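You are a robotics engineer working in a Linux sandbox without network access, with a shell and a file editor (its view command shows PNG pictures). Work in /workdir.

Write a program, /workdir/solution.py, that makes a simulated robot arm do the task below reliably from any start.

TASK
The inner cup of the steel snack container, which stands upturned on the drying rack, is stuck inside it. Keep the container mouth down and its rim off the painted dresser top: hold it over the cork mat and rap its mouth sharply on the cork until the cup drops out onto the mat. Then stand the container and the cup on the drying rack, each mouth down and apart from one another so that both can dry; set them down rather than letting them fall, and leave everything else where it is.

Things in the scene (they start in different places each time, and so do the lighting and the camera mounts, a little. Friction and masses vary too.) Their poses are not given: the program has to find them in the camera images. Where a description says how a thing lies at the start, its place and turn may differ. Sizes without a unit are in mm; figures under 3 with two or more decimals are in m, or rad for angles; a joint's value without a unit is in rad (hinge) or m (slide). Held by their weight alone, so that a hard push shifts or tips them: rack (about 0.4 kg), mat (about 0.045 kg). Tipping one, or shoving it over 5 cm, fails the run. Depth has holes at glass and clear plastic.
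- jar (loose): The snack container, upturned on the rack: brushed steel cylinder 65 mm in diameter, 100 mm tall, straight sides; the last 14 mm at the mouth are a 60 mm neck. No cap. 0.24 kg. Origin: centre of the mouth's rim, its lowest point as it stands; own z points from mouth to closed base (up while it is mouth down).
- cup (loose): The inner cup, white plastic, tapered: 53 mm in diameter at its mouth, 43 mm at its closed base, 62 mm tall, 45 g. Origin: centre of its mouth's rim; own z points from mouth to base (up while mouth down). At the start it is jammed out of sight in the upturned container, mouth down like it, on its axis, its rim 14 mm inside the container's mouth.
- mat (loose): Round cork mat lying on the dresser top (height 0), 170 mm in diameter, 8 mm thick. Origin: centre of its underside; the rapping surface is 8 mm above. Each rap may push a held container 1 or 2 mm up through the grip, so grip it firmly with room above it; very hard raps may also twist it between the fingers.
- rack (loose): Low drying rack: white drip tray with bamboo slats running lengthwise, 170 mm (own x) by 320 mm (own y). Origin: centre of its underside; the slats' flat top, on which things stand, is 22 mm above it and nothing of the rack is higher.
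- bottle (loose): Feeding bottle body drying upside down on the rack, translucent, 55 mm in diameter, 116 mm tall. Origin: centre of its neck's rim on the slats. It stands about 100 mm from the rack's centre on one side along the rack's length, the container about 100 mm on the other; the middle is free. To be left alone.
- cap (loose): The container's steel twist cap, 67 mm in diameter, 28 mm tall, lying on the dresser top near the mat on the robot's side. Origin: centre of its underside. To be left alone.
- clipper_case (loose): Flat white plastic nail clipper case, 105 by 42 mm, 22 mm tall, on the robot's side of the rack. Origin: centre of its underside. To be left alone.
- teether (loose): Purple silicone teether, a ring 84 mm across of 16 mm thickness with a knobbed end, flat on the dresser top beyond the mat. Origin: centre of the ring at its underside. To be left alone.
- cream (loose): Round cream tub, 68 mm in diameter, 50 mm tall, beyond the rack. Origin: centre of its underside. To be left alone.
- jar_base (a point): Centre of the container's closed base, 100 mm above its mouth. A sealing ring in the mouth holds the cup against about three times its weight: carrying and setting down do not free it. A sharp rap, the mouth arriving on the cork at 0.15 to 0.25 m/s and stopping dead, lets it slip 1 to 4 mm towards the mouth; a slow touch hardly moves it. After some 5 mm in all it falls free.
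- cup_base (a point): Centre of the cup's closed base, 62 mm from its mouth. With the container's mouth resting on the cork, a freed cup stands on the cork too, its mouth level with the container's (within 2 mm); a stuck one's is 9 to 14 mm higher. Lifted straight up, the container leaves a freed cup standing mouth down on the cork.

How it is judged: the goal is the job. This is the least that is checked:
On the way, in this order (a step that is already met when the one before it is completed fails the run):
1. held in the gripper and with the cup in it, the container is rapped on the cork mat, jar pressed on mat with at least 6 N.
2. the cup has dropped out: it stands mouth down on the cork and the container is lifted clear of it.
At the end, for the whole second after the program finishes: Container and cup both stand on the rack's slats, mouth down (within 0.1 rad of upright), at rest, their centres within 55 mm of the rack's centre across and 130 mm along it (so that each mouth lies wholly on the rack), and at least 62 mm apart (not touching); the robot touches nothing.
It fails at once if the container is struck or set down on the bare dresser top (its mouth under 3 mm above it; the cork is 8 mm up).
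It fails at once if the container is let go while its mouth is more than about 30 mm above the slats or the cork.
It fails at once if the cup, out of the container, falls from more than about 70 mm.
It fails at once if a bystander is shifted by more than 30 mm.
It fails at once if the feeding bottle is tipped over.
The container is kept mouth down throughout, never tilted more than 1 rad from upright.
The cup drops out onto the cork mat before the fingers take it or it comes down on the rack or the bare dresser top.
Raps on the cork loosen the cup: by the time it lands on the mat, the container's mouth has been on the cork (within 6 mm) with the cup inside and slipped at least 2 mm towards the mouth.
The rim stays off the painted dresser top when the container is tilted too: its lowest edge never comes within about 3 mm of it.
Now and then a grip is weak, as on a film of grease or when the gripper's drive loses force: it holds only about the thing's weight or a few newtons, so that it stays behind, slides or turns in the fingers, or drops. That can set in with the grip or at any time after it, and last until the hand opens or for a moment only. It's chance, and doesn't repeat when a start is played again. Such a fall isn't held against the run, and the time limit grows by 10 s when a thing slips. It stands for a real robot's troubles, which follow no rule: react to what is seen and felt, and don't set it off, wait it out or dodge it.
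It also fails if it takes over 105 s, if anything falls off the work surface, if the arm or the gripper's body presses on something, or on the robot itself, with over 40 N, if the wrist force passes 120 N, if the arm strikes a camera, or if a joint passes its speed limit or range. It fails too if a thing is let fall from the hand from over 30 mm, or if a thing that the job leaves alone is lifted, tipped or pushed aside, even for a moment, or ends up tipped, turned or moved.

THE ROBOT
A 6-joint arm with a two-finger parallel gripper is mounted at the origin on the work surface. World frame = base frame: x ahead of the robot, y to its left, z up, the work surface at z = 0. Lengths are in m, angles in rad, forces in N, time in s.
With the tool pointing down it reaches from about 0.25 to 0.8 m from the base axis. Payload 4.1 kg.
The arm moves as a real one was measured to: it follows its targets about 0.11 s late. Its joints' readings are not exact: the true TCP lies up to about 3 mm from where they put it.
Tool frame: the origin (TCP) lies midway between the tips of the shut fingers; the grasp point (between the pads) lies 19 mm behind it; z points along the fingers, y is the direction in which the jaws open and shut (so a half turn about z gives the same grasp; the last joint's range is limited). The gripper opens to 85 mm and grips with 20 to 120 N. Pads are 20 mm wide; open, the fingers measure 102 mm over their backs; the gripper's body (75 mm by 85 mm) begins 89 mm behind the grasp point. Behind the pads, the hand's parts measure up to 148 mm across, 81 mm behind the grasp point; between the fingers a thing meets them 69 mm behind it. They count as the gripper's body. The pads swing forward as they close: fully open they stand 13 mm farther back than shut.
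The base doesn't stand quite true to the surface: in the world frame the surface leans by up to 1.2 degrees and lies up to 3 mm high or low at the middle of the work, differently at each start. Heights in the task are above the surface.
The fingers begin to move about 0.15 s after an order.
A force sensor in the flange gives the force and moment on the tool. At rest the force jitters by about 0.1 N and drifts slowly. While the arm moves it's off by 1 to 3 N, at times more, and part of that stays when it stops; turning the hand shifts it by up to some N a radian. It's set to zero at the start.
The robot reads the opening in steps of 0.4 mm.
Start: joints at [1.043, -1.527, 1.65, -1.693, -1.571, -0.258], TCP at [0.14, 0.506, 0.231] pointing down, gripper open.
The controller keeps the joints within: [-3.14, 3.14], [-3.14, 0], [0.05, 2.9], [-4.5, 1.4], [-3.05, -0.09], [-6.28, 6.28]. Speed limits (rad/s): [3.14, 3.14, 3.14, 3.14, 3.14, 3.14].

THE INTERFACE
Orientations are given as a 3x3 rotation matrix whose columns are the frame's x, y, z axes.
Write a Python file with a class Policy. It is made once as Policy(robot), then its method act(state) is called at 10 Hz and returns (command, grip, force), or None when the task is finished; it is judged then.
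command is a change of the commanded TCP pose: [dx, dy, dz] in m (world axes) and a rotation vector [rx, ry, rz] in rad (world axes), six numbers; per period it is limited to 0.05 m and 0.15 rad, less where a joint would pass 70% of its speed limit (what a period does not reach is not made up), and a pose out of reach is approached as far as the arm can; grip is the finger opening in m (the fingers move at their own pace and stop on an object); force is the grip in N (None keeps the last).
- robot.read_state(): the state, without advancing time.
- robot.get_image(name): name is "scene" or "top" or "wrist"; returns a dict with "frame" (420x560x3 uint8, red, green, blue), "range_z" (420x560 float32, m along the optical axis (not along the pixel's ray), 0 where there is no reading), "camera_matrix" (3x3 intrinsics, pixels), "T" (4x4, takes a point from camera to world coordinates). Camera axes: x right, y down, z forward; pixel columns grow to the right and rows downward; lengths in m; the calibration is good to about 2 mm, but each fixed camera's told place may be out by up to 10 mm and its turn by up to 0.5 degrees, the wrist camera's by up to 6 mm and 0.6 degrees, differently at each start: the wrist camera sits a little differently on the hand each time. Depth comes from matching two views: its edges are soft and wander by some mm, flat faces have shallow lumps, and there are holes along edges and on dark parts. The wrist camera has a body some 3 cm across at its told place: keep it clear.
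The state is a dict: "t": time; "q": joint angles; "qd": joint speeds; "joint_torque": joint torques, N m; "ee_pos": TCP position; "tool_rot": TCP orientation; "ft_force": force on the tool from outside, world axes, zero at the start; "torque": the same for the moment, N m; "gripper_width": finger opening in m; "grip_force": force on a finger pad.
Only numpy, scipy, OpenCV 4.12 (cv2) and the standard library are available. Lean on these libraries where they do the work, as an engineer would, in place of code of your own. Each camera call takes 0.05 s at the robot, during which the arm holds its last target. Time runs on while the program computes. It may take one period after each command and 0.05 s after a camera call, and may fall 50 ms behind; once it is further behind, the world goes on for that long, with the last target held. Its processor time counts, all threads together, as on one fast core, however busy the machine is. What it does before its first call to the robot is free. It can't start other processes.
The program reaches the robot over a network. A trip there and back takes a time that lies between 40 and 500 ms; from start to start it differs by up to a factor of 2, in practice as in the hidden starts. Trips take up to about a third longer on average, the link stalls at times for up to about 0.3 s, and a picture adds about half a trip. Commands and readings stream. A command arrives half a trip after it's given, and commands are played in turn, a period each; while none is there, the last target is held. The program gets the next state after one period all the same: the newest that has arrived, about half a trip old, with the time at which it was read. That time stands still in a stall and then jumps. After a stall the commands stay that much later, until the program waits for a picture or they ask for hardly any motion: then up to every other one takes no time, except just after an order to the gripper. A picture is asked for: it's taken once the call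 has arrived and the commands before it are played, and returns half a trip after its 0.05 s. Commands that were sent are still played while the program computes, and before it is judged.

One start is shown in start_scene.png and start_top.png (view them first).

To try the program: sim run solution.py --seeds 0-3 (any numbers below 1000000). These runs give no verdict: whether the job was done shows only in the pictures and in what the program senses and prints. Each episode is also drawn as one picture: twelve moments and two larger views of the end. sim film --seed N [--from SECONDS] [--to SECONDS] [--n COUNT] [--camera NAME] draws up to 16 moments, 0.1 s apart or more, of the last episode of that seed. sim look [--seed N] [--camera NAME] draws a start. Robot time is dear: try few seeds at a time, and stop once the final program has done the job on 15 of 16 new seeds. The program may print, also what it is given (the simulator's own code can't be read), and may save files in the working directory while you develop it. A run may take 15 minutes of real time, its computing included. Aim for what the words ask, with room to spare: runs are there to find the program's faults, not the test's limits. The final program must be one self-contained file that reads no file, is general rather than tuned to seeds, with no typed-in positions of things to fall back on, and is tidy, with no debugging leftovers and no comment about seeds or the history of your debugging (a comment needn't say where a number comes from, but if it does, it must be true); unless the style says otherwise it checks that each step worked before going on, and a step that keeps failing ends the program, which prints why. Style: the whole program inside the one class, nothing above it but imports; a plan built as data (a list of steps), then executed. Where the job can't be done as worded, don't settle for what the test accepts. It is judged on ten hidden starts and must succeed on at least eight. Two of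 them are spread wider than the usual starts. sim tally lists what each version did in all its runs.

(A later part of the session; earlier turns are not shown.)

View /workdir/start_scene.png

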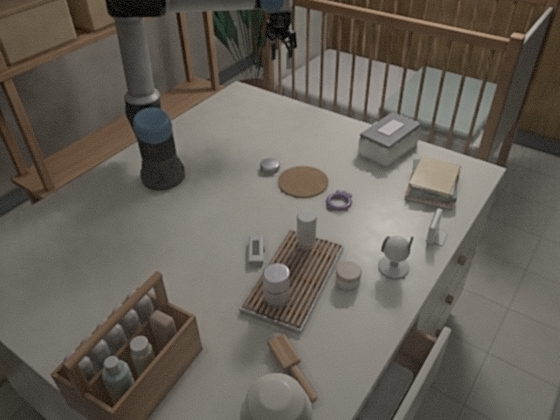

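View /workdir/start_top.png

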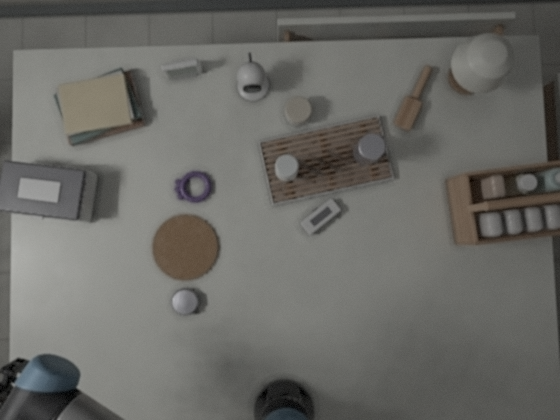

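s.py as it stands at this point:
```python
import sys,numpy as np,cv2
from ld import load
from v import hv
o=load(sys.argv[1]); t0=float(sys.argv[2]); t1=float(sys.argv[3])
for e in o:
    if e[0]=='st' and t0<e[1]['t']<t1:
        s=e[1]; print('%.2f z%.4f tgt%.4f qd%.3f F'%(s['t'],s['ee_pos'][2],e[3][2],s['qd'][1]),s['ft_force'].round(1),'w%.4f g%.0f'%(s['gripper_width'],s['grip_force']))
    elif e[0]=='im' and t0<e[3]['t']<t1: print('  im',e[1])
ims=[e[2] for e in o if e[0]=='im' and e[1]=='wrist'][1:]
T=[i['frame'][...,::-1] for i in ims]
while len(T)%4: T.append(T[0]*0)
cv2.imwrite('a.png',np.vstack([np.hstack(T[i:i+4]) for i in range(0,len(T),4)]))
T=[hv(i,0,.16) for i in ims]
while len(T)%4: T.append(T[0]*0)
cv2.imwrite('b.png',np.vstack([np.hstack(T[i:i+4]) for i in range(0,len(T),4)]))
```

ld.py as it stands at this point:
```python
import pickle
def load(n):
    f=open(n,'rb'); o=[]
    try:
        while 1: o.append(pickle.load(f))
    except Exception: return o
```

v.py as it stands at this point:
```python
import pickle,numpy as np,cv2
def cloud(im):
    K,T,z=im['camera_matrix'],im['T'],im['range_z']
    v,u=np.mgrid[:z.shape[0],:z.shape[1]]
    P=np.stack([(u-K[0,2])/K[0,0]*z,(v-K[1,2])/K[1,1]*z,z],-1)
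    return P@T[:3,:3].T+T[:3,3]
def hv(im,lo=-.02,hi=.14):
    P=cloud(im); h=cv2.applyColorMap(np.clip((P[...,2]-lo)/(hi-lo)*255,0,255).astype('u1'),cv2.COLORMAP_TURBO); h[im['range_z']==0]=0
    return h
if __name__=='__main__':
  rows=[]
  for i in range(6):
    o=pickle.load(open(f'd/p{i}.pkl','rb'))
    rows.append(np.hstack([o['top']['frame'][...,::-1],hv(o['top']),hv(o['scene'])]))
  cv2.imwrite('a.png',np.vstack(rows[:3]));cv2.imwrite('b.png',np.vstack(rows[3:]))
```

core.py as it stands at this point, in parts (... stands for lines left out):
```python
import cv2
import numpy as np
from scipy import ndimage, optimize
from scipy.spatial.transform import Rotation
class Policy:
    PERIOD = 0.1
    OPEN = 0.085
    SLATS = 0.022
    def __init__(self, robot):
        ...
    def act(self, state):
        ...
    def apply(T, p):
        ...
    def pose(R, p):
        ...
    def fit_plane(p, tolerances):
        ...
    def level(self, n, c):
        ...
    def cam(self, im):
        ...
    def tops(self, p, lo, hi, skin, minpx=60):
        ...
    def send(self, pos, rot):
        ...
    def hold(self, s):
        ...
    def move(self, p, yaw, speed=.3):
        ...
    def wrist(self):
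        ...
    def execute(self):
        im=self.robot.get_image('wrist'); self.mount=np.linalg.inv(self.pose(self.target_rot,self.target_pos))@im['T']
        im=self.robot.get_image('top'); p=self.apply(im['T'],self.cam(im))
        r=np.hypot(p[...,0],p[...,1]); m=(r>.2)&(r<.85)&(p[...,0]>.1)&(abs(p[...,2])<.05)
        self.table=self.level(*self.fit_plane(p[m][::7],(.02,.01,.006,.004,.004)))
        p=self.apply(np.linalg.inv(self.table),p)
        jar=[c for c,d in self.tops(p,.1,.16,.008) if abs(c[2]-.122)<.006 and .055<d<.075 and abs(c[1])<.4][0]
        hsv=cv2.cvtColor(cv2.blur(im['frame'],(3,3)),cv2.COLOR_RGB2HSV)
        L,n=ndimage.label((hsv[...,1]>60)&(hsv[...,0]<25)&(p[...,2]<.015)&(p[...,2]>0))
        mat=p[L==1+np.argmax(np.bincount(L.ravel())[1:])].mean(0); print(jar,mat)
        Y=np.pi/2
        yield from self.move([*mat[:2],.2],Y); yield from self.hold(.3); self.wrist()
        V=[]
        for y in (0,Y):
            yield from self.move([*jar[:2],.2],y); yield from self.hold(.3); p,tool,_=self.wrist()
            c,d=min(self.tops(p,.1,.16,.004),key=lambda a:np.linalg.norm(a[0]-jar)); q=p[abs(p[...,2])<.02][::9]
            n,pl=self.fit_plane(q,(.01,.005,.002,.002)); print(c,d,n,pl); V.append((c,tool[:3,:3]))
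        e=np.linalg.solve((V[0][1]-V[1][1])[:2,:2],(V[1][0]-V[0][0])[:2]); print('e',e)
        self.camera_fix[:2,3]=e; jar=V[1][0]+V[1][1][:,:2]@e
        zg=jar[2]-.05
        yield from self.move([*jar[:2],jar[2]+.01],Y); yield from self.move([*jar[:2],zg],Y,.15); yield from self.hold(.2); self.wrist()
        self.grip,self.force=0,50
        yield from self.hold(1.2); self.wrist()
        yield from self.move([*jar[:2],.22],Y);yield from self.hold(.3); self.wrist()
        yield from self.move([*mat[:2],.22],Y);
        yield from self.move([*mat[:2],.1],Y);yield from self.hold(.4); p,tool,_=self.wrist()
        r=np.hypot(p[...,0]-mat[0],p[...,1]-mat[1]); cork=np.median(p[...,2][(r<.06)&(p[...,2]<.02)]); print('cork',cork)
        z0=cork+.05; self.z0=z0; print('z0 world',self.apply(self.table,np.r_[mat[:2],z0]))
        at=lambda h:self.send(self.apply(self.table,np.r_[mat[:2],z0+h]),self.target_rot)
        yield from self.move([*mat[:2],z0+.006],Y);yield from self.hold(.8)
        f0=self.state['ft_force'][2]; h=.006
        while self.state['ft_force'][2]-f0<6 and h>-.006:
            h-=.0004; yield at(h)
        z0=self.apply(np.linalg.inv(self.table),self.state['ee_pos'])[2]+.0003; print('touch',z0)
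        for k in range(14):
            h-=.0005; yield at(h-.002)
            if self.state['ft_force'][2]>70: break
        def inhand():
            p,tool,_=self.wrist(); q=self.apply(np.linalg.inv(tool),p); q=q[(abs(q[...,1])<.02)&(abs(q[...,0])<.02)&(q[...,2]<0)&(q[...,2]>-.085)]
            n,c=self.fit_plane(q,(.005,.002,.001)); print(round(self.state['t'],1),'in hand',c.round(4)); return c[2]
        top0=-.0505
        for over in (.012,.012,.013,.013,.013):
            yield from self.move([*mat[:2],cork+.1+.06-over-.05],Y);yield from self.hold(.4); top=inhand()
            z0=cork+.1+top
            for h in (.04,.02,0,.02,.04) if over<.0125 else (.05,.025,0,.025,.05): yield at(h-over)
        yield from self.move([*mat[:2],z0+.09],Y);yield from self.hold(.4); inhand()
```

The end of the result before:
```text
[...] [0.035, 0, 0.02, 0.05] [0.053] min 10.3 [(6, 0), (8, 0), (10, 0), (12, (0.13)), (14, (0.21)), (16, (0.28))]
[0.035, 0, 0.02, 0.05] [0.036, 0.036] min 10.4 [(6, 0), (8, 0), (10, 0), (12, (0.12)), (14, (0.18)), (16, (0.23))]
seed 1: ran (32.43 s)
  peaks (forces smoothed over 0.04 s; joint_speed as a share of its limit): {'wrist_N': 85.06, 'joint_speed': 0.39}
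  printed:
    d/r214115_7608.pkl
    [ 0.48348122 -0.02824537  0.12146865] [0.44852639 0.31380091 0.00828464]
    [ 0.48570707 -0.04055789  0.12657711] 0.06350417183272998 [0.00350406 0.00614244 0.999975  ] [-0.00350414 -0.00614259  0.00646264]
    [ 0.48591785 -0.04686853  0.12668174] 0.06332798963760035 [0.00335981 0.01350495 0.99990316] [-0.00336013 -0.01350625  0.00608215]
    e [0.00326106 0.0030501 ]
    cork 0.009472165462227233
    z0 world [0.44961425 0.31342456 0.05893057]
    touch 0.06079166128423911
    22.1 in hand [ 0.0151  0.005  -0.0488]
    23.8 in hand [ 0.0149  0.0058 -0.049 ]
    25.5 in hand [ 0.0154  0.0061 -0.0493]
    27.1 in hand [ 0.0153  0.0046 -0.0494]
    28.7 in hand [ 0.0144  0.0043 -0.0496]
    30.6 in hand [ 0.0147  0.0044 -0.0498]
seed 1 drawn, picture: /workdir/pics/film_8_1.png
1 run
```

```bash
cd /workdir; python3 s.py d/r214115_7608.pkl 18.5 40
```

View /workdir/a.png

```text
18.57 z0.0646 tgt0.0637 qd0.001 F [ 0.9  1.3 -3.3] w0.0635 g56
18.68 z0.0646 tgt0.0633 qd0.001 F [ 0.7  0.9 -3.5] w0.0635 g56
18.77 z0.0644 tgt0.0629 qd0.004 F [ 0.7  0.9 -3.4] w0.0635 g56
18.88 z0.0640 tgt0.0625 qd0.006 F [ 0.7  0.7 -3.2] w0.0635 g56
18.98 z0.0636 tgt0.0621 qd0.006 F [ 1.   0.6 -3. ] w0.0635 g56
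19.07 z0.0632 tgt0.0617 qd0.006 F [ 1.2  0.2 -3.3] w0.0635 g56
19.18 z0.0628 tgt0.0613 qd0.005 F [ 0.8  0.4 -2.9] w0.0635 g56
19.27 z0.0624 tgt0.0609 qd0.005 F [ 1.1  0.3 -3.2] w0.0635 g56
19.38 z0.0620 tgt0.0605 qd0.005 F [ 1.4  0.5 -3.2] w0.0635 g56
19.47 z0.0616 tgt0.0601 qd0.006 F [ 1.2  0.3 -3.2] w0.0635 g56
19.57 z0.0612 tgt0.0597 qd0.005 F [ 1.3  0.5 -3.2] w0.0635 g56
19.68 z0.0608 tgt0.0593 qd0.005 F [ 0.6  0.8 -2.8] w0.0635 g56
19.77 z0.0604 tgt0.0589 qd0.006 F [ 1.2  0.4 -3.7] w0.0635 g56
19.87 z0.0601 tgt0.0585 qd0.003 F [ 0.5  0.5 -1.3] w0.0635 g56
19.98 z0.0600 tgt0.0574 qd0.002 F [-1.2  0.2  4.1] w0.0635 g56
20.08 z0.0598 tgt0.0569 qd0.000 F [-2.6 -0.5  8.8] w0.0635 g56
20.17 z0.0598 tgt0.0564 qd0.001 F [-3.6 -0.7 12.5] w0.0635 g57
20.27 z0.0597 tgt0.0559 qd0.001 F [-5.  -1.2 18.7] w0.0635 g58
20.36 z0.0595 tgt0.0554 qd0.002 F [-8.9 -2.6 29.8] w0.0635 g59
20.48 z0.0593 tgt0.0549 qd-0.001 F [-10.5  -3.6  39.6] w0.0635 g60
20.57 z0.0592 tgt0.0544 qd0.001 F [-10.7  -4.1  44.8] w0.0635 g60
20.68 z0.0591 tgt0.0539 qd-0.001 F [-13.6  -5.6  53.8] w0.0635 g61
20.77 z0.0590 tgt0.0534 qd0.002 F [-11.6  -4.4  55.4] w0.0635 g61
20.87 z0.0589 tgt0.0529 qd-0.001 F [-14.2  -6.   62.5] w0.0635 g62
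20.98 z0.0588 tgt0.0524 qd0.002 F [-11.5  -4.4  65.3] w0.0635 g62
21.06 z0.0587 tgt0.0564 qd0.001 F [-14.3  -5.4  72.1] w0.0635 g63
21.15 z0.0586 tgt0.0665 qd0.001 F [-16.7  -6.6  78.1] w0.0635 g63
21.27 z0.0585 tgt0.0796 qd0.005 F [-12.1  -3.6  78.5] w0.0635 g63
21.37 z0.0584 tgt0.0928 qd-0.001 F [-14.2  -4.7  85.3] w0.0635 g64
21.46 z0.0589 tgt0.1029 qd-0.004 F [-1.3  0.9 46.1] w0.0635 g60
21.57 z0.0613 tgt0.1069 qd-0.078 F [ 0.1 -0.1 -5.4] w0.0635 g56
21.65 z0.0691 tgt0.1069 qd-0.140 F [ 1.6  1.8 -4.1] w0.0635 g56
21.76 z0.0828 tgt0.1069 qd-0.147 F [ 1.6  0.9 -3.2] w0.0635 g56
21.88 z0.0966 tgt0.1069 qd-0.110 F [ 1.3 -0.  -2.7] w0.0635 g56
21.98 z0.1039 tgt0.1069 qd-0.050 F [ 0.4  0.4 -4.1] w0.0635 g56
  im wrist
22.07 z0.1063 tgt0.0881 qd-0.009 F [ 2.2  1.3 -3.4] w0.0635 g56
22.59 z0.1066 tgt0.0681 qd-0.001 F [ 1.3  1.2 -3.4] w0.0635 g56
22.69 z0.1066 tgt0.0481 qd-0.001 F [ 1.6  1.  -3.5] w0.0635 g56
22.80 z0.1052 tgt0.0681 qd0.070 F [ 0.7  1.8 -0.3] w0.0635 g56
22.89 z0.0931 tgt0.0881 qd0.188 F [ 2.3  1.8 -2.5] w0.0635 g56
23.00 z0.0725 tgt0.0910 qd0.239 F [ 1.3  1.8 -1.8] w0.0635 g56
23.09 z0.0582 tgt0.0975 qd0.017 F [-17.5  -5.6  87.5] w0.0635 g65
23.19 z0.0638 tgt0.1040 qd-0.168 F [ 1.6  0.8 -6.8] w0.0635 g56
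23.29 z0.0806 tgt0.1069 qd-0.173 F [1.4 1.  0. ] w0.0635 g56
23.40 z0.0899 tgt0.1069 qd-0.061 F [ 1.   0.6 -3.9] w0.0635 g56
23.48 z0.0947 tgt0.1069 qd-0.064 F [ 0.8  0.8 -3.9] w0.0635 g56
23.57 z0.1005 tgt0.1069 qd-0.062 F [ 0.7  1.3 -3. ] w0.0635 g56
23.70 z0.1056 tgt0.1069 qd-0.022 F [ 1.5  1.4 -3.7] w0.0635 g56
  im wrist
23.78 z0.1065 tgt0.0879 qd-0.004 F [ 1.4  1.2 -3.7] w0.0635 g56
24.28 z0.1066 tgt0.0679 qd0.001 F [ 1.2  1.1 -3.8] w0.0635 g56
24.38 z0.1066 tgt0.0479 qd-0.000 F [ 1.5  1.  -3.8] w0.0635 g56
24.49 z0.1038 tgt0.0679 qd0.101 F [ 3.   1.8 -1. ] w0.0635 g56
24.58 z0.0907 tgt0.0879 qd0.183 F [ 0.9  1.4 -3.2] w0.0635 g56
24.68 z0.0722 tgt0.0907 qd0.236 F [ 1.7  1.9 -3.2] w0.0635 g56
24.75 z0.0591 tgt0.0969 qd0.175 F [-11.2  -4.8  57.5] w0.0635 g65
24.88 z0.0625 tgt0.1031 qd-0.156 F [ 0.1  0.6 -6.2] w0.0635 g56
24.98 z0.0804 tgt0.1059 qd-0.168 F [ 2.1  0.4 -1.5] w0.0635 g56
25.09 z0.0890 tgt0.1059 qd-0.052 F [ 2.3  1.2 -2.6] w0.0635 g56
25.19 z0.0943 tgt0.1059 qd-0.062 F [ 1.7  0.8 -3.2] w0.0635 g56
25.28 z0.0998 tgt0.1059 qd-0.059 F [ 1.8  1.2 -2.6] w0.0635 g56
25.39 z0.1043 tgt0.1059 qd-0.027 F [ 0.1  1.1 -2.7] w0.0635 g56
  im wrist
25.48 z0.1055 tgt0.0966 qd-0.003 F [ 1.1  0.9 -3.3] w0.0635 g56
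25.99 z0.1057 tgt0.0716 qd-0.000 F [ 1.3  1.2 -3.2] w0.0635 g56
26.09 z0.1057 tgt0.0466 qd0.000 F [ 1.2  1.1 -3.1] w0.0635 g56
26.18 z0.1050 tgt0.0716 qd0.034 F [ 1.6  1.4 -2. ] w0.0635 g56
26.26 z0.1004 tgt0.0966 qd0.087 F [ 1.7  0.6 -1.7] w0.0635 g56
26.39 z0.0768 tgt0.0990 qd0.280 F [-0.1  0.6 -3.2] w0.0635 g56
26.48 z0.0578 tgt0.1035 qd-0.024 F [-21.6  -5.3  84.1] w0.0635 g66
26.59 z0.0673 tgt0.1059 qd-0.234 F [-0.4  2.8 -7.6] w0.0635 g57
26.69 z0.0888 tgt0.1059 qd-0.187 F [-0.2  0.8  1. ] w0.0635 g57
26.78 z0.0974 tgt0.1059 qd-0.055 F [ 0.9  1.2 -2.5] w0.0635 g58
26.80 z0.0982 tgt0.1059 qd-0.050 F [ 0.4  0.4 -2.4] w0.0635 g58
26.99 z0.1049 tgt0.1059 qd-0.016 F [ 1.3  1.8 -3. ] w0.0635 g58
  im wrist
27.10 z0.1056 tgt0.0966 qd-0.002 F [ 1.2  1.  -3.5] w0.0635 g58
27.61 z0.1057 tgt0.0716 qd-0.001 F [ 1.5  1.  -3.5] w0.0635 g58
27.72 z0.1057 tgt0.0466 qd0.000 F [ 1.2  1.1 -3.6] w0.0635 g58
27.82 z0.1043 tgt0.0716 qd0.049 F [ 0.5  1.2 -1.1] w0.0635 g57
27.92 z0.0982 tgt0.0966 qd0.082 F [-0.   0.8 -1. ] w0.0635 g57
28.02 z0.0824 tgt0.0990 qd0.252 F [ 1.5  1.8 -0.9] w0.0635 g58
28.12 z0.0591 tgt0.1035 qd0.200 F [-6.9 -1.9 29.4] w0.0635 g63
28.22 z0.0629 tgt0.1059 qd-0.188 F [ 0.6  2.1 -6.5] w0.0635 g58
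28.31 z0.0820 tgt0.1059 qd-0.260 F [ 0.9  0.7 -2. ] w0.0635 g58
28.41 z0.0959 tgt0.1059 qd-0.071 F [ 1.1  0.5 -2.7] w0.0635 g58
28.50 z0.1004 tgt0.1059 qd-0.044 F [ 2.1  1.2 -2.7] w0.0635 g58
28.60 z0.1039 tgt0.1059 qd-0.028 F [ 1.5  0.4 -3. ] w0.0635 g58
  im wrist
28.73 z0.1056 tgt0.0963 qd-0.003 F [ 0.6  1.2 -3.6] w0.0635 g58
29.21 z0.1057 tgt0.0713 qd0.001 F [ 1.4  1.3 -3.6] w0.0635 g58
29.32 z0.1057 tgt0.0463 qd-0.000 F [ 1.2  1.1 -4.3] w0.0635 g58
29.38 z0.1057 tgt0.0713 qd0.000 F [ 1.4  1.2 -3.7] w0.0635 g58
29.52 z0.0991 tgt0.0963 qd0.122 F [ 0.8  1.1 -0.9] w0.0635 g58
29.62 z0.0824 tgt0.1002 qd0.261 F [ 2.1  0.8 -2.1] w0.0635 g58
29.71 z0.0606 tgt0.1101 qd0.269 F [ 4.1  1.9 -6.1] w0.0635 g58
29.82 z0.0627 tgt0.1228 qd-0.190 F [ 0.   1.1 -7.6] w0.0635 g58
29.92 z0.0836 tgt0.1356 qd-0.248 F [ 0.6 -1.  -0.4] w0.0635 g58
30.02 z0.0971 tgt0.1454 qd-0.081 F [ 1.7  1.1 -3.1] w0.0635 g58
30.12 z0.1053 tgt0.1493 qd-0.094 F [ 0.5  1.4 -3.7] w0.0635 g58
30.22 z0.1165 tgt0.1493 qd-0.113 F [ 1.3  1.9 -3.8] w0.0635 g58
30.32 z0.1301 tgt0.1493 qd-0.103 F [ 1.9  1.2 -2.9] w0.0635 g58
30.42 z0.1401 tgt0.1493 qd-0.076 F [ 2.3  1.4 -3.2] w0.0635 g58
30.52 z0.1468 tgt0.1493 qd-0.032 F [ 1.1  0.6 -2.7] w0.0635 g58
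  im wrist
30.62 z0.1488 tgt0.1493 qd-0.003 F [ 1.3  0.8 -2.7] w0.0635 g58
```

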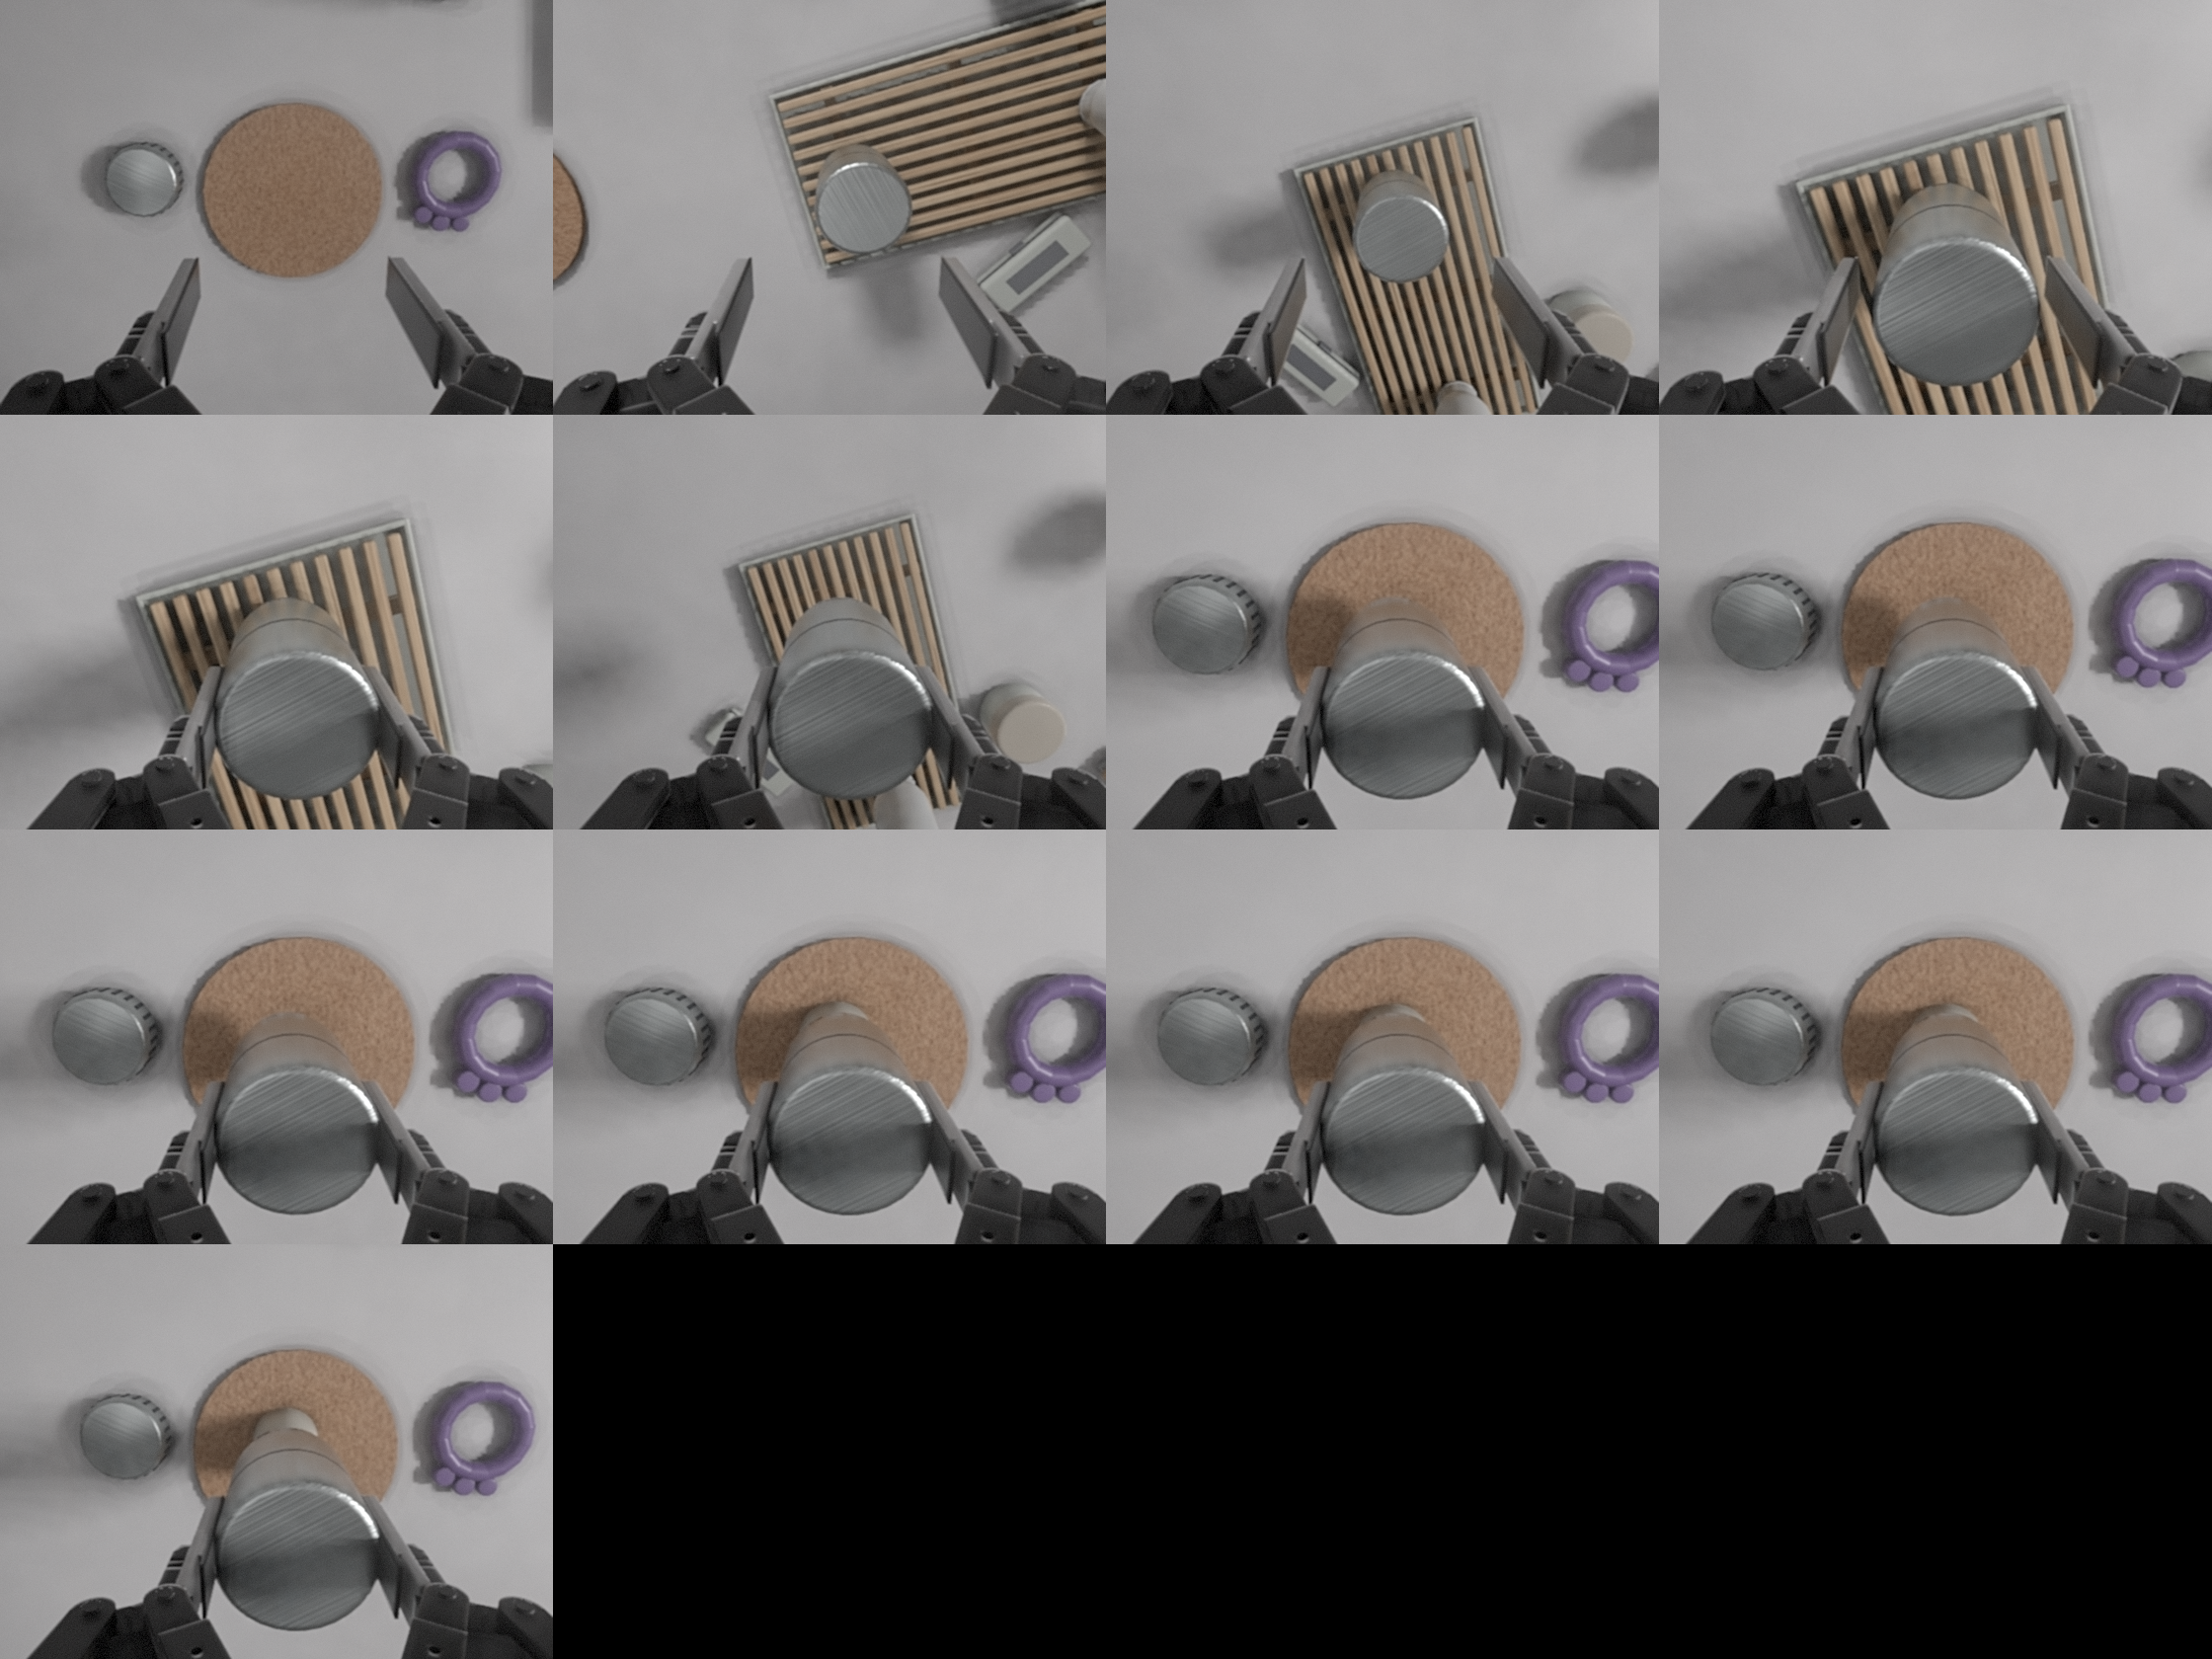

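```bash
cd /workdir; cat > t2.py <<'E'
import numpy as np,cv2
from ld import load
from v import cloud
np.set_printoptions(linewidth=220)
o=load('d/r214115_7608.pkl'); ims=[e[2] for e in o if e[0]=='im' and e[1]=='wrist']
for i in (9,10,12,13):
    im=ims[i]; P=cloud(im); P[im['range_z']==0]=np.nan; hsv=cv2.cvtColor(im['frame'],cv2.COLOR_RGB2HSV)
    print(i);print((np.nanmedian(P[160:195,290:305,2],1)*1000).round().astype(int)); print(np.median(hsv[160:195,290:305,1],1).astype(int))
E
python3 t2.py
python3 - <<'E'
s=open('core.py').read()
s=s.replace('=0,50','=0,30')
s=s.replace("for over in (.012,.012,.013,.013,.013):","for k,over in enumerate((.013,.013,.013,.013,.013)):")
s=s.replace("(.04,.02,0,.02,.04) if over<.0125 else (.05,.025,0,.025,.05)","(.044,.022,0,.022,.044) if k<4 else (.044,.022,0,0,0,0,.022,.044)")
s=s.replace("cork+.1+.06-over-.05","z0+.056")
open('core.py','w').write(s)
E
cat core.py rec.py > dev.py; sim run dev.py --seeds 2
```

```text
9
[ 9  9  9  9  9  9  9  9  9  9  9  9  9  9  9  9  9  9  9  9  9  9  9 11 14 21 53 65 72 73 77 80 82 85 87]
[83 84 83 82 82 83 84 85 85 84 84 85 84 84 83 84 86 86 84 83 83 80 77 72 68 62 56 51 51 53 54 59 61 62 64]
10
[ 9  9  9  9  9  9  9  9  9  9  9  9  9 10  9 10 12 14 17 19 22 24 27 30 35 45 56 65 72 76 79 81 83 85 88]
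[83 84 81 81 80 82 84 86 86 84 84 84 80 76 70 57 45 37 32 29 27 26 25 27 29 32 36 40 46 50 54 57 59 61 63]
12
[ 8  9  9  9  9  9  9  9  9  9  9  9  9  9  9  9 10 11 12 15 17 20 22 24 28 35 46 55 64 71 76 78 82 84 86]
[83 82 82 82 81 83 84 85 86 85 84 83 84 82 80 76 69 56 48 38 34 30 29 28 28 29 30 33 38 44 48 51 56 59 61]
13
[  8   9   9   9   9  10  11  12  15  18  22  25  27  32  35  37  40  43  46  49  52  53  57  59  63  69  94 104 111 117 121 123 125 129 131]
[82 81 80 77 76 70 60 48 40 35 31 29 27 27 27 25 25 24 24 23 23 23 23 22 24 27 32 38 44 46 48 49 48 49 49]
seed 2: ran (34.75 s, 0.05 s of it while the program computed)
  peaks (forces smoothed over 0.04 s; joint_speed as a share of its limit): {'wrist_N': 100.49, 'joint_speed': 0.49}
  printed:
    d/r214201_9028.pkl
    [0.55418453 0.22228169 0.12099696] [ 0.65874354 -0.1643348   0.00718521]
    [0.5413994  0.21849879 0.11125936] 0.06348131232214918 [0.00632192 0.00756348 0.99995141] [-0.00632223 -0.00756385 -0.00557339]
    [0.54904695 0.21620446 0.11119004] 0.06328676997055044 [0.00191483 0.00502555 0.99998554] [-0.00191486 -0.00502563 -0.00853878]
    e [ 0.00497154 -0.00267689]
    cork -0.0027050051208510617
    z0 world [ 0.65838086 -0.16507931  0.05350342]
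    touch 0.04791136335050997
    24.5 in hand [-0.0037  0.0122 -0.0499]
    26.1 in hand [-0.0028  0.0111 -0.052 ]
    27.7 in hand [ 0.0012  0.005  -0.053 ]
    29.3 in hand [ 0.0005  0.0092 -0.0544]
    30.9 in hand [ 0.0024  0.0068 -0.0554]
    33.1 in hand [-0.0053  0.0142 -0.0569]
seed 2 drawn, picture: /workdir/pics/film_9_2.png
1 run
```

```bash
cd /workdir; python3 s.py d/r214201_9028.pkl 21.5 40
```

View /workdir/a.png

```text
21.56 z0.0553 tgt0.0543 qd0.004 F [-0.   0.4 -3.4] w0.0643 g34
21.65 z0.0549 tgt0.0539 qd0.004 F [-0.2  0.  -3.1] w0.0643 g34
21.74 z0.0546 tgt0.0535 qd0.004 F [ 0.2  0.2 -3.2] w0.0643 g34
21.86 z0.0541 tgt0.0531 qd0.005 F [ 0.5 -0.1 -3. ] w0.0643 g34
21.96 z0.0539 tgt0.0527 qd0.000 F [-1.1 -0.   1.2] w0.0643 g34
22.06 z0.0538 tgt0.0508 qd-0.000 F [-1.8  0.2  4.3] w0.0643 g35
22.15 z0.0537 tgt0.0503 qd0.000 F [-3.2  0.9  8.4] w0.0643 g35
22.25 z0.0537 tgt0.0498 qd0.001 F [-4.4  1.2 12.1] w0.0643 g35
22.34 z0.0534 tgt0.0493 qd0.001 F [-8.3  2.4 25.5] w0.0643 g37
22.44 z0.0532 tgt0.0488 qd-0.000 F [-11.6   2.4  33.4] w0.0643 g37
22.55 z0.0531 tgt0.0483 qd0.000 F [-12.9   3.2  38.2] w0.0643 g38
22.66 z0.0530 tgt0.0478 qd-0.001 F [-15.5   4.2  44.1] w0.0643 g38
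22.75 z0.0529 tgt0.0473 qd0.001 F [-17.7   4.6  46.6] w0.0643 g38
22.86 z0.0528 tgt0.0468 qd0.000 F [-14.5   4.5  50.2] w0.0643 g39
22.95 z0.0527 tgt0.0463 qd0.000 F [-15.3   4.9  53.4] w0.0643 g39
23.05 z0.0526 tgt0.0458 qd-0.000 F [-18.1   5.4  59. ] w0.0643 g40
23.15 z0.0525 tgt0.0453 qd0.002 F [-15.    4.1  60.3] w0.0643 g40
23.26 z0.0524 tgt0.0448 qd-0.001 F [-17.4   5.2  65.1] w0.0643 g40
23.35 z0.0523 tgt0.0443 qd0.004 F [-17.7   5.1  63.1] w0.0643 g40
23.45 z0.0521 tgt0.0492 qd-0.001 F [-20.    5.9  73.5] w0.0643 g41
23.55 z0.0520 tgt0.0614 qd-0.001 F [-21.9   6.4  77.3] w0.0643 g42
23.65 z0.0518 tgt0.0772 qd0.000 F [-22.3   7.   79.3] w0.0643 g42
23.76 z0.0526 tgt0.0931 qd-0.000 F [-3.7  1.4 34.3] w0.0643 g38
23.85 z0.0552 tgt0.1052 qd-0.067 F [ 0.4 -0.3 -5.3] w0.0643 g35
23.96 z0.0680 tgt0.1101 qd-0.143 F [-0.5 -0.7 -4.5] w0.0643 g35
24.04 z0.0809 tgt0.1101 qd-0.141 F [-0.1 -0.9 -4.6] w0.0643 g35
24.16 z0.0976 tgt0.1101 qd-0.103 F [ 0.2  0.5 -3.5] w0.0643 g35
24.24 z0.1055 tgt0.1101 qd-0.054 F [ 0.1  0.2 -2.6] w0.0643 g35
24.36 z0.1095 tgt0.1101 qd-0.005 F [ 0.1  0.1 -3.4] w0.0643 g35
  im wrist
24.46 z0.1097 tgt0.0846 qd0.001 F [ 0.6 -0.  -3.7] w0.0643 g35
24.85 z0.1097 tgt0.0626 qd-0.000 F [ 0.  -0.3 -3.8] w0.0643 g35
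24.94 z0.1095 tgt0.0406 qd0.007 F [-0.   0.6 -2.5] w0.0643 g35
25.04 z0.0974 tgt0.0626 qd0.175 F [-1.1  1.4 -2.6] w0.0643 g35
25.06 z0.0938 tgt0.0846 qd0.189 F [-0.9  0.6 -2.9] w0.0643 g35
25.24 z0.0529 tgt0.0885 qd0.165 F [-11.3   8.1  53.2] w0.0643 g41
25.35 z0.0509 tgt0.0971 qd-0.016 F [ 7.  -2.8 10.2] w0.0643 g37
25.45 z0.0614 tgt0.1057 qd-0.184 F [-0.6 -0.3 -7.4] w0.0643 g35
25.55 z0.0801 tgt0.1096 qd-0.120 F [ 0.2 -0.  -1. ] w0.0643 g36
25.64 z0.0877 tgt0.1096 qd-0.058 F [ 0.1  0.8 -3.5] w0.0643 g36
25.75 z0.0961 tgt0.1096 qd-0.069 F [ 0.8 -0.4 -3. ] w0.0643 g36
25.85 z0.1040 tgt0.1096 qd-0.049 F [ 0.  -0.1 -3.1] w0.0643 g36
25.94 z0.1081 tgt0.1096 qd-0.019 F [ 0.2 -0.2 -3. ] w0.0643 g36
  im wrist
26.05 z0.1091 tgt0.0825 qd-0.001 F [ 0.8  0.5 -3.3] w0.0643 g36
26.37 z0.1092 tgt0.0605 qd-0.001 F [ 0.5 -0.  -4. ] w0.0643 g36
26.57 z0.1091 tgt0.0385 qd-0.001 F [ 0.9  0.2 -3.6] w0.0643 g36
26.68 z0.1073 tgt0.0605 qd0.073 F [0.4 0.3 1.1] w0.0643 g36
26.79 z0.0864 tgt0.0825 qd0.208 F [ 0.4 -0.8 -1.1] w0.0643 g36
26.88 z0.0673 tgt0.0864 qd0.216 F [ 0.   0.  -4.7] w0.0643 g36
26.99 z0.0495 tgt0.0950 qd-0.005 F [-4.7  1.9 35.5] w0.0643 g40
27.08 z0.0566 tgt0.1036 qd-0.164 F [-0.3  2.8 -7.4] w0.0643 g36
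27.18 z0.0756 tgt0.1075 qd-0.150 F [ 0.2  0.2 -1.2] w0.0643 g36
27.28 z0.0852 tgt0.1075 qd-0.059 F [ 0.5  0.6 -4.7] w0.0643 g36
27.38 z0.0927 tgt0.1075 qd-0.069 F [-0.5  1.  -4.1] w0.0643 g36
27.48 z0.1003 tgt0.1075 qd-0.061 F [ 0.3 -0.1 -3.7] w0.0643 g36
27.57 z0.1053 tgt0.1075 qd-0.030 F [ 0.4 -0.6 -3.6] w0.0643 g36
  im wrist
27.69 z0.1071 tgt0.0815 qd-0.000 F [ 0.2  0.4 -3.1] w0.0643 g36
28.13 z0.1072 tgt0.0595 qd0.000 F [ 0.2  0.4 -3.3] w0.0643 g36
28.24 z0.1064 tgt0.0375 qd0.035 F [0.6 0.3 0.5] w0.0643 g36
28.34 z0.0912 tgt0.0595 qd0.179 F [ 0.5 -0.9 -1.3] w0.0643 g36
28.36 z0.0876 tgt0.0815 qd0.186 F [ 0.1 -0.5 -1.2] w0.0643 g36
28.54 z0.0490 tgt0.0854 qd0.116 F [-18.9   5.4  75.7] w0.0643 g46
28.63 z0.0493 tgt0.0940 qd-0.050 F [ 1.9 -0.2 -6. ] w0.0639 g38
28.73 z0.0634 tgt0.1026 qd-0.199 F [ 2.1  0.4 -3.8] w0.0639 g38
28.84 z0.0806 tgt0.1065 qd-0.080 F [ 0.8  0.3 -1.2] w0.0639 g38
28.94 z0.0877 tgt0.1065 qd-0.065 F [-0.2  0.7 -3.8] w0.0639 g38
29.02 z0.0945 tgt0.1065 qd-0.071 F [-0.  -0.2 -4. ] w0.0639 g38
29.13 z0.1024 tgt0.1065 qd-0.043 F [ 0.8 -0.2 -2.8] w0.0639 g38
29.24 z0.1058 tgt0.1065 qd-0.008 F [-0.5 -0.5 -2.2] w0.0639 g38
  im wrist
29.34 z0.1061 tgt0.0801 qd-0.000 F [-0.   0.1 -3.5] w0.0639 g38
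29.73 z0.1061 tgt0.0581 qd0.000 F [-0.6  0.1 -3.4] w0.0639 g38
29.84 z0.1061 tgt0.0361 qd0.003 F [-1.1  0.3 -3. ] w0.0639 g38
29.94 z0.0952 tgt0.0581 qd0.177 F [-0.6 -2.  -2. ] w0.0639 g38
30.04 z0.0724 tgt0.0801 qd0.212 F [ 0.3 -1.  -3.4] w0.0639 g38
30.12 z0.0538 tgt0.0840 qd0.227 F [ 0.2 -0.9 -3. ] w0.0639 g38
30.25 z0.0498 tgt0.0926 qd-0.104 F [-1.4  1.2 -7.4] w0.0639 g38
30.34 z0.0654 tgt0.1012 qd-0.203 F [ 0.7 -0.3 -3.2] w0.0639 g38
30.44 z0.0798 tgt0.1051 qd-0.072 F [ 0.4 -0.7 -2.5] w0.0639 g38
30.55 z0.0875 tgt0.1051 qd-0.068 F [ 0.4  0.7 -3.9] w0.0639 g38
30.63 z0.0945 tgt0.1051 qd-0.070 F [-0.8 -0.2 -3.5] w0.0639 g38
30.63 z0.0945 tgt0.1051 qd-0.070 F [-0.8 -0.2 -3.5] w0.0639 g38
30.63 z0.0945 tgt0.1051 qd-0.070 F [-0.8 -0.2 -3.5] w0.0639 g38
  im wrist
30.95 z0.1047 tgt0.0791 qd0.000 F [ 0.3 -0.1 -3.6] w0.0639 g38
31.40 z0.1047 tgt0.0572 qd-0.001 F [ 0.4  0.1 -4. ] w0.0639 g38
31.48 z0.1045 tgt0.0352 qd0.010 F [-0.2  0.1 -2.2] w0.0639 g38
31.59 z0.0907 tgt0.0352 qd0.171 F [ 0.4 -1.5 -4.7] w0.0639 g38
31.69 z0.0707 tgt0.0352 qd0.197 F [-0.3 -0.3 -2.5] w0.0639 g38
31.79 z0.0492 tgt0.0352 qd0.224 F [ 1.2 -1.5 -3.8] w0.0639 g38
31.88 z0.0445 tgt0.0572 qd0.006 F [-20.3   5.9  94.2] w0.0643 g49
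32.00 z0.0445 tgt0.0791 qd-0.003 F [-23.5   5.9  98.1] w0.0643 g49
32.10 z0.0446 tgt0.0835 qd-0.004 F [-20.3   4.9  89. ] w0.0643 g49
32.19 z0.0480 tgt0.0944 qd-0.093 F [ 0.2  1.6 -8.3] w0.0639 g40
32.30 z0.0663 tgt0.1086 qd-0.198 F [ 0.6  1.2 -2.4] w0.0639 g40
32.38 z0.0784 tgt0.1228 qd-0.082 F [-0.1  1.3 -1.4] w0.0639 g40
32.48 z0.0858 tgt0.1338 qd-0.080 F [-0.1  0.3 -3.7] w0.0639 g40
32.60 z0.1003 tgt0.1381 qd-0.110 F [ 0.3 -0.6 -3.9] w0.0639 g40
32.69 z0.1132 tgt0.1381 qd-0.105 F [ 0.1 -0.2 -3.7] w0.0639 g40
32.78 z0.1250 tgt0.1381 qd-0.080 F [ 1.4 -0.3 -2.9] w0.0639 g40
32.90 z0.1349 tgt0.1381 qd-0.034 F [-0.7  0.1 -3.8] w0.0639 g40
33.00 z0.1376 tgt0.1381 qd-0.003 F [ 0.3  0.2 -3. ] w0.0639 g40
  im wrist
33.10 z0.1378 tgt0.1381 qd0.001 F [-0.6  0.1 -3.2] w0.0639 g40
```

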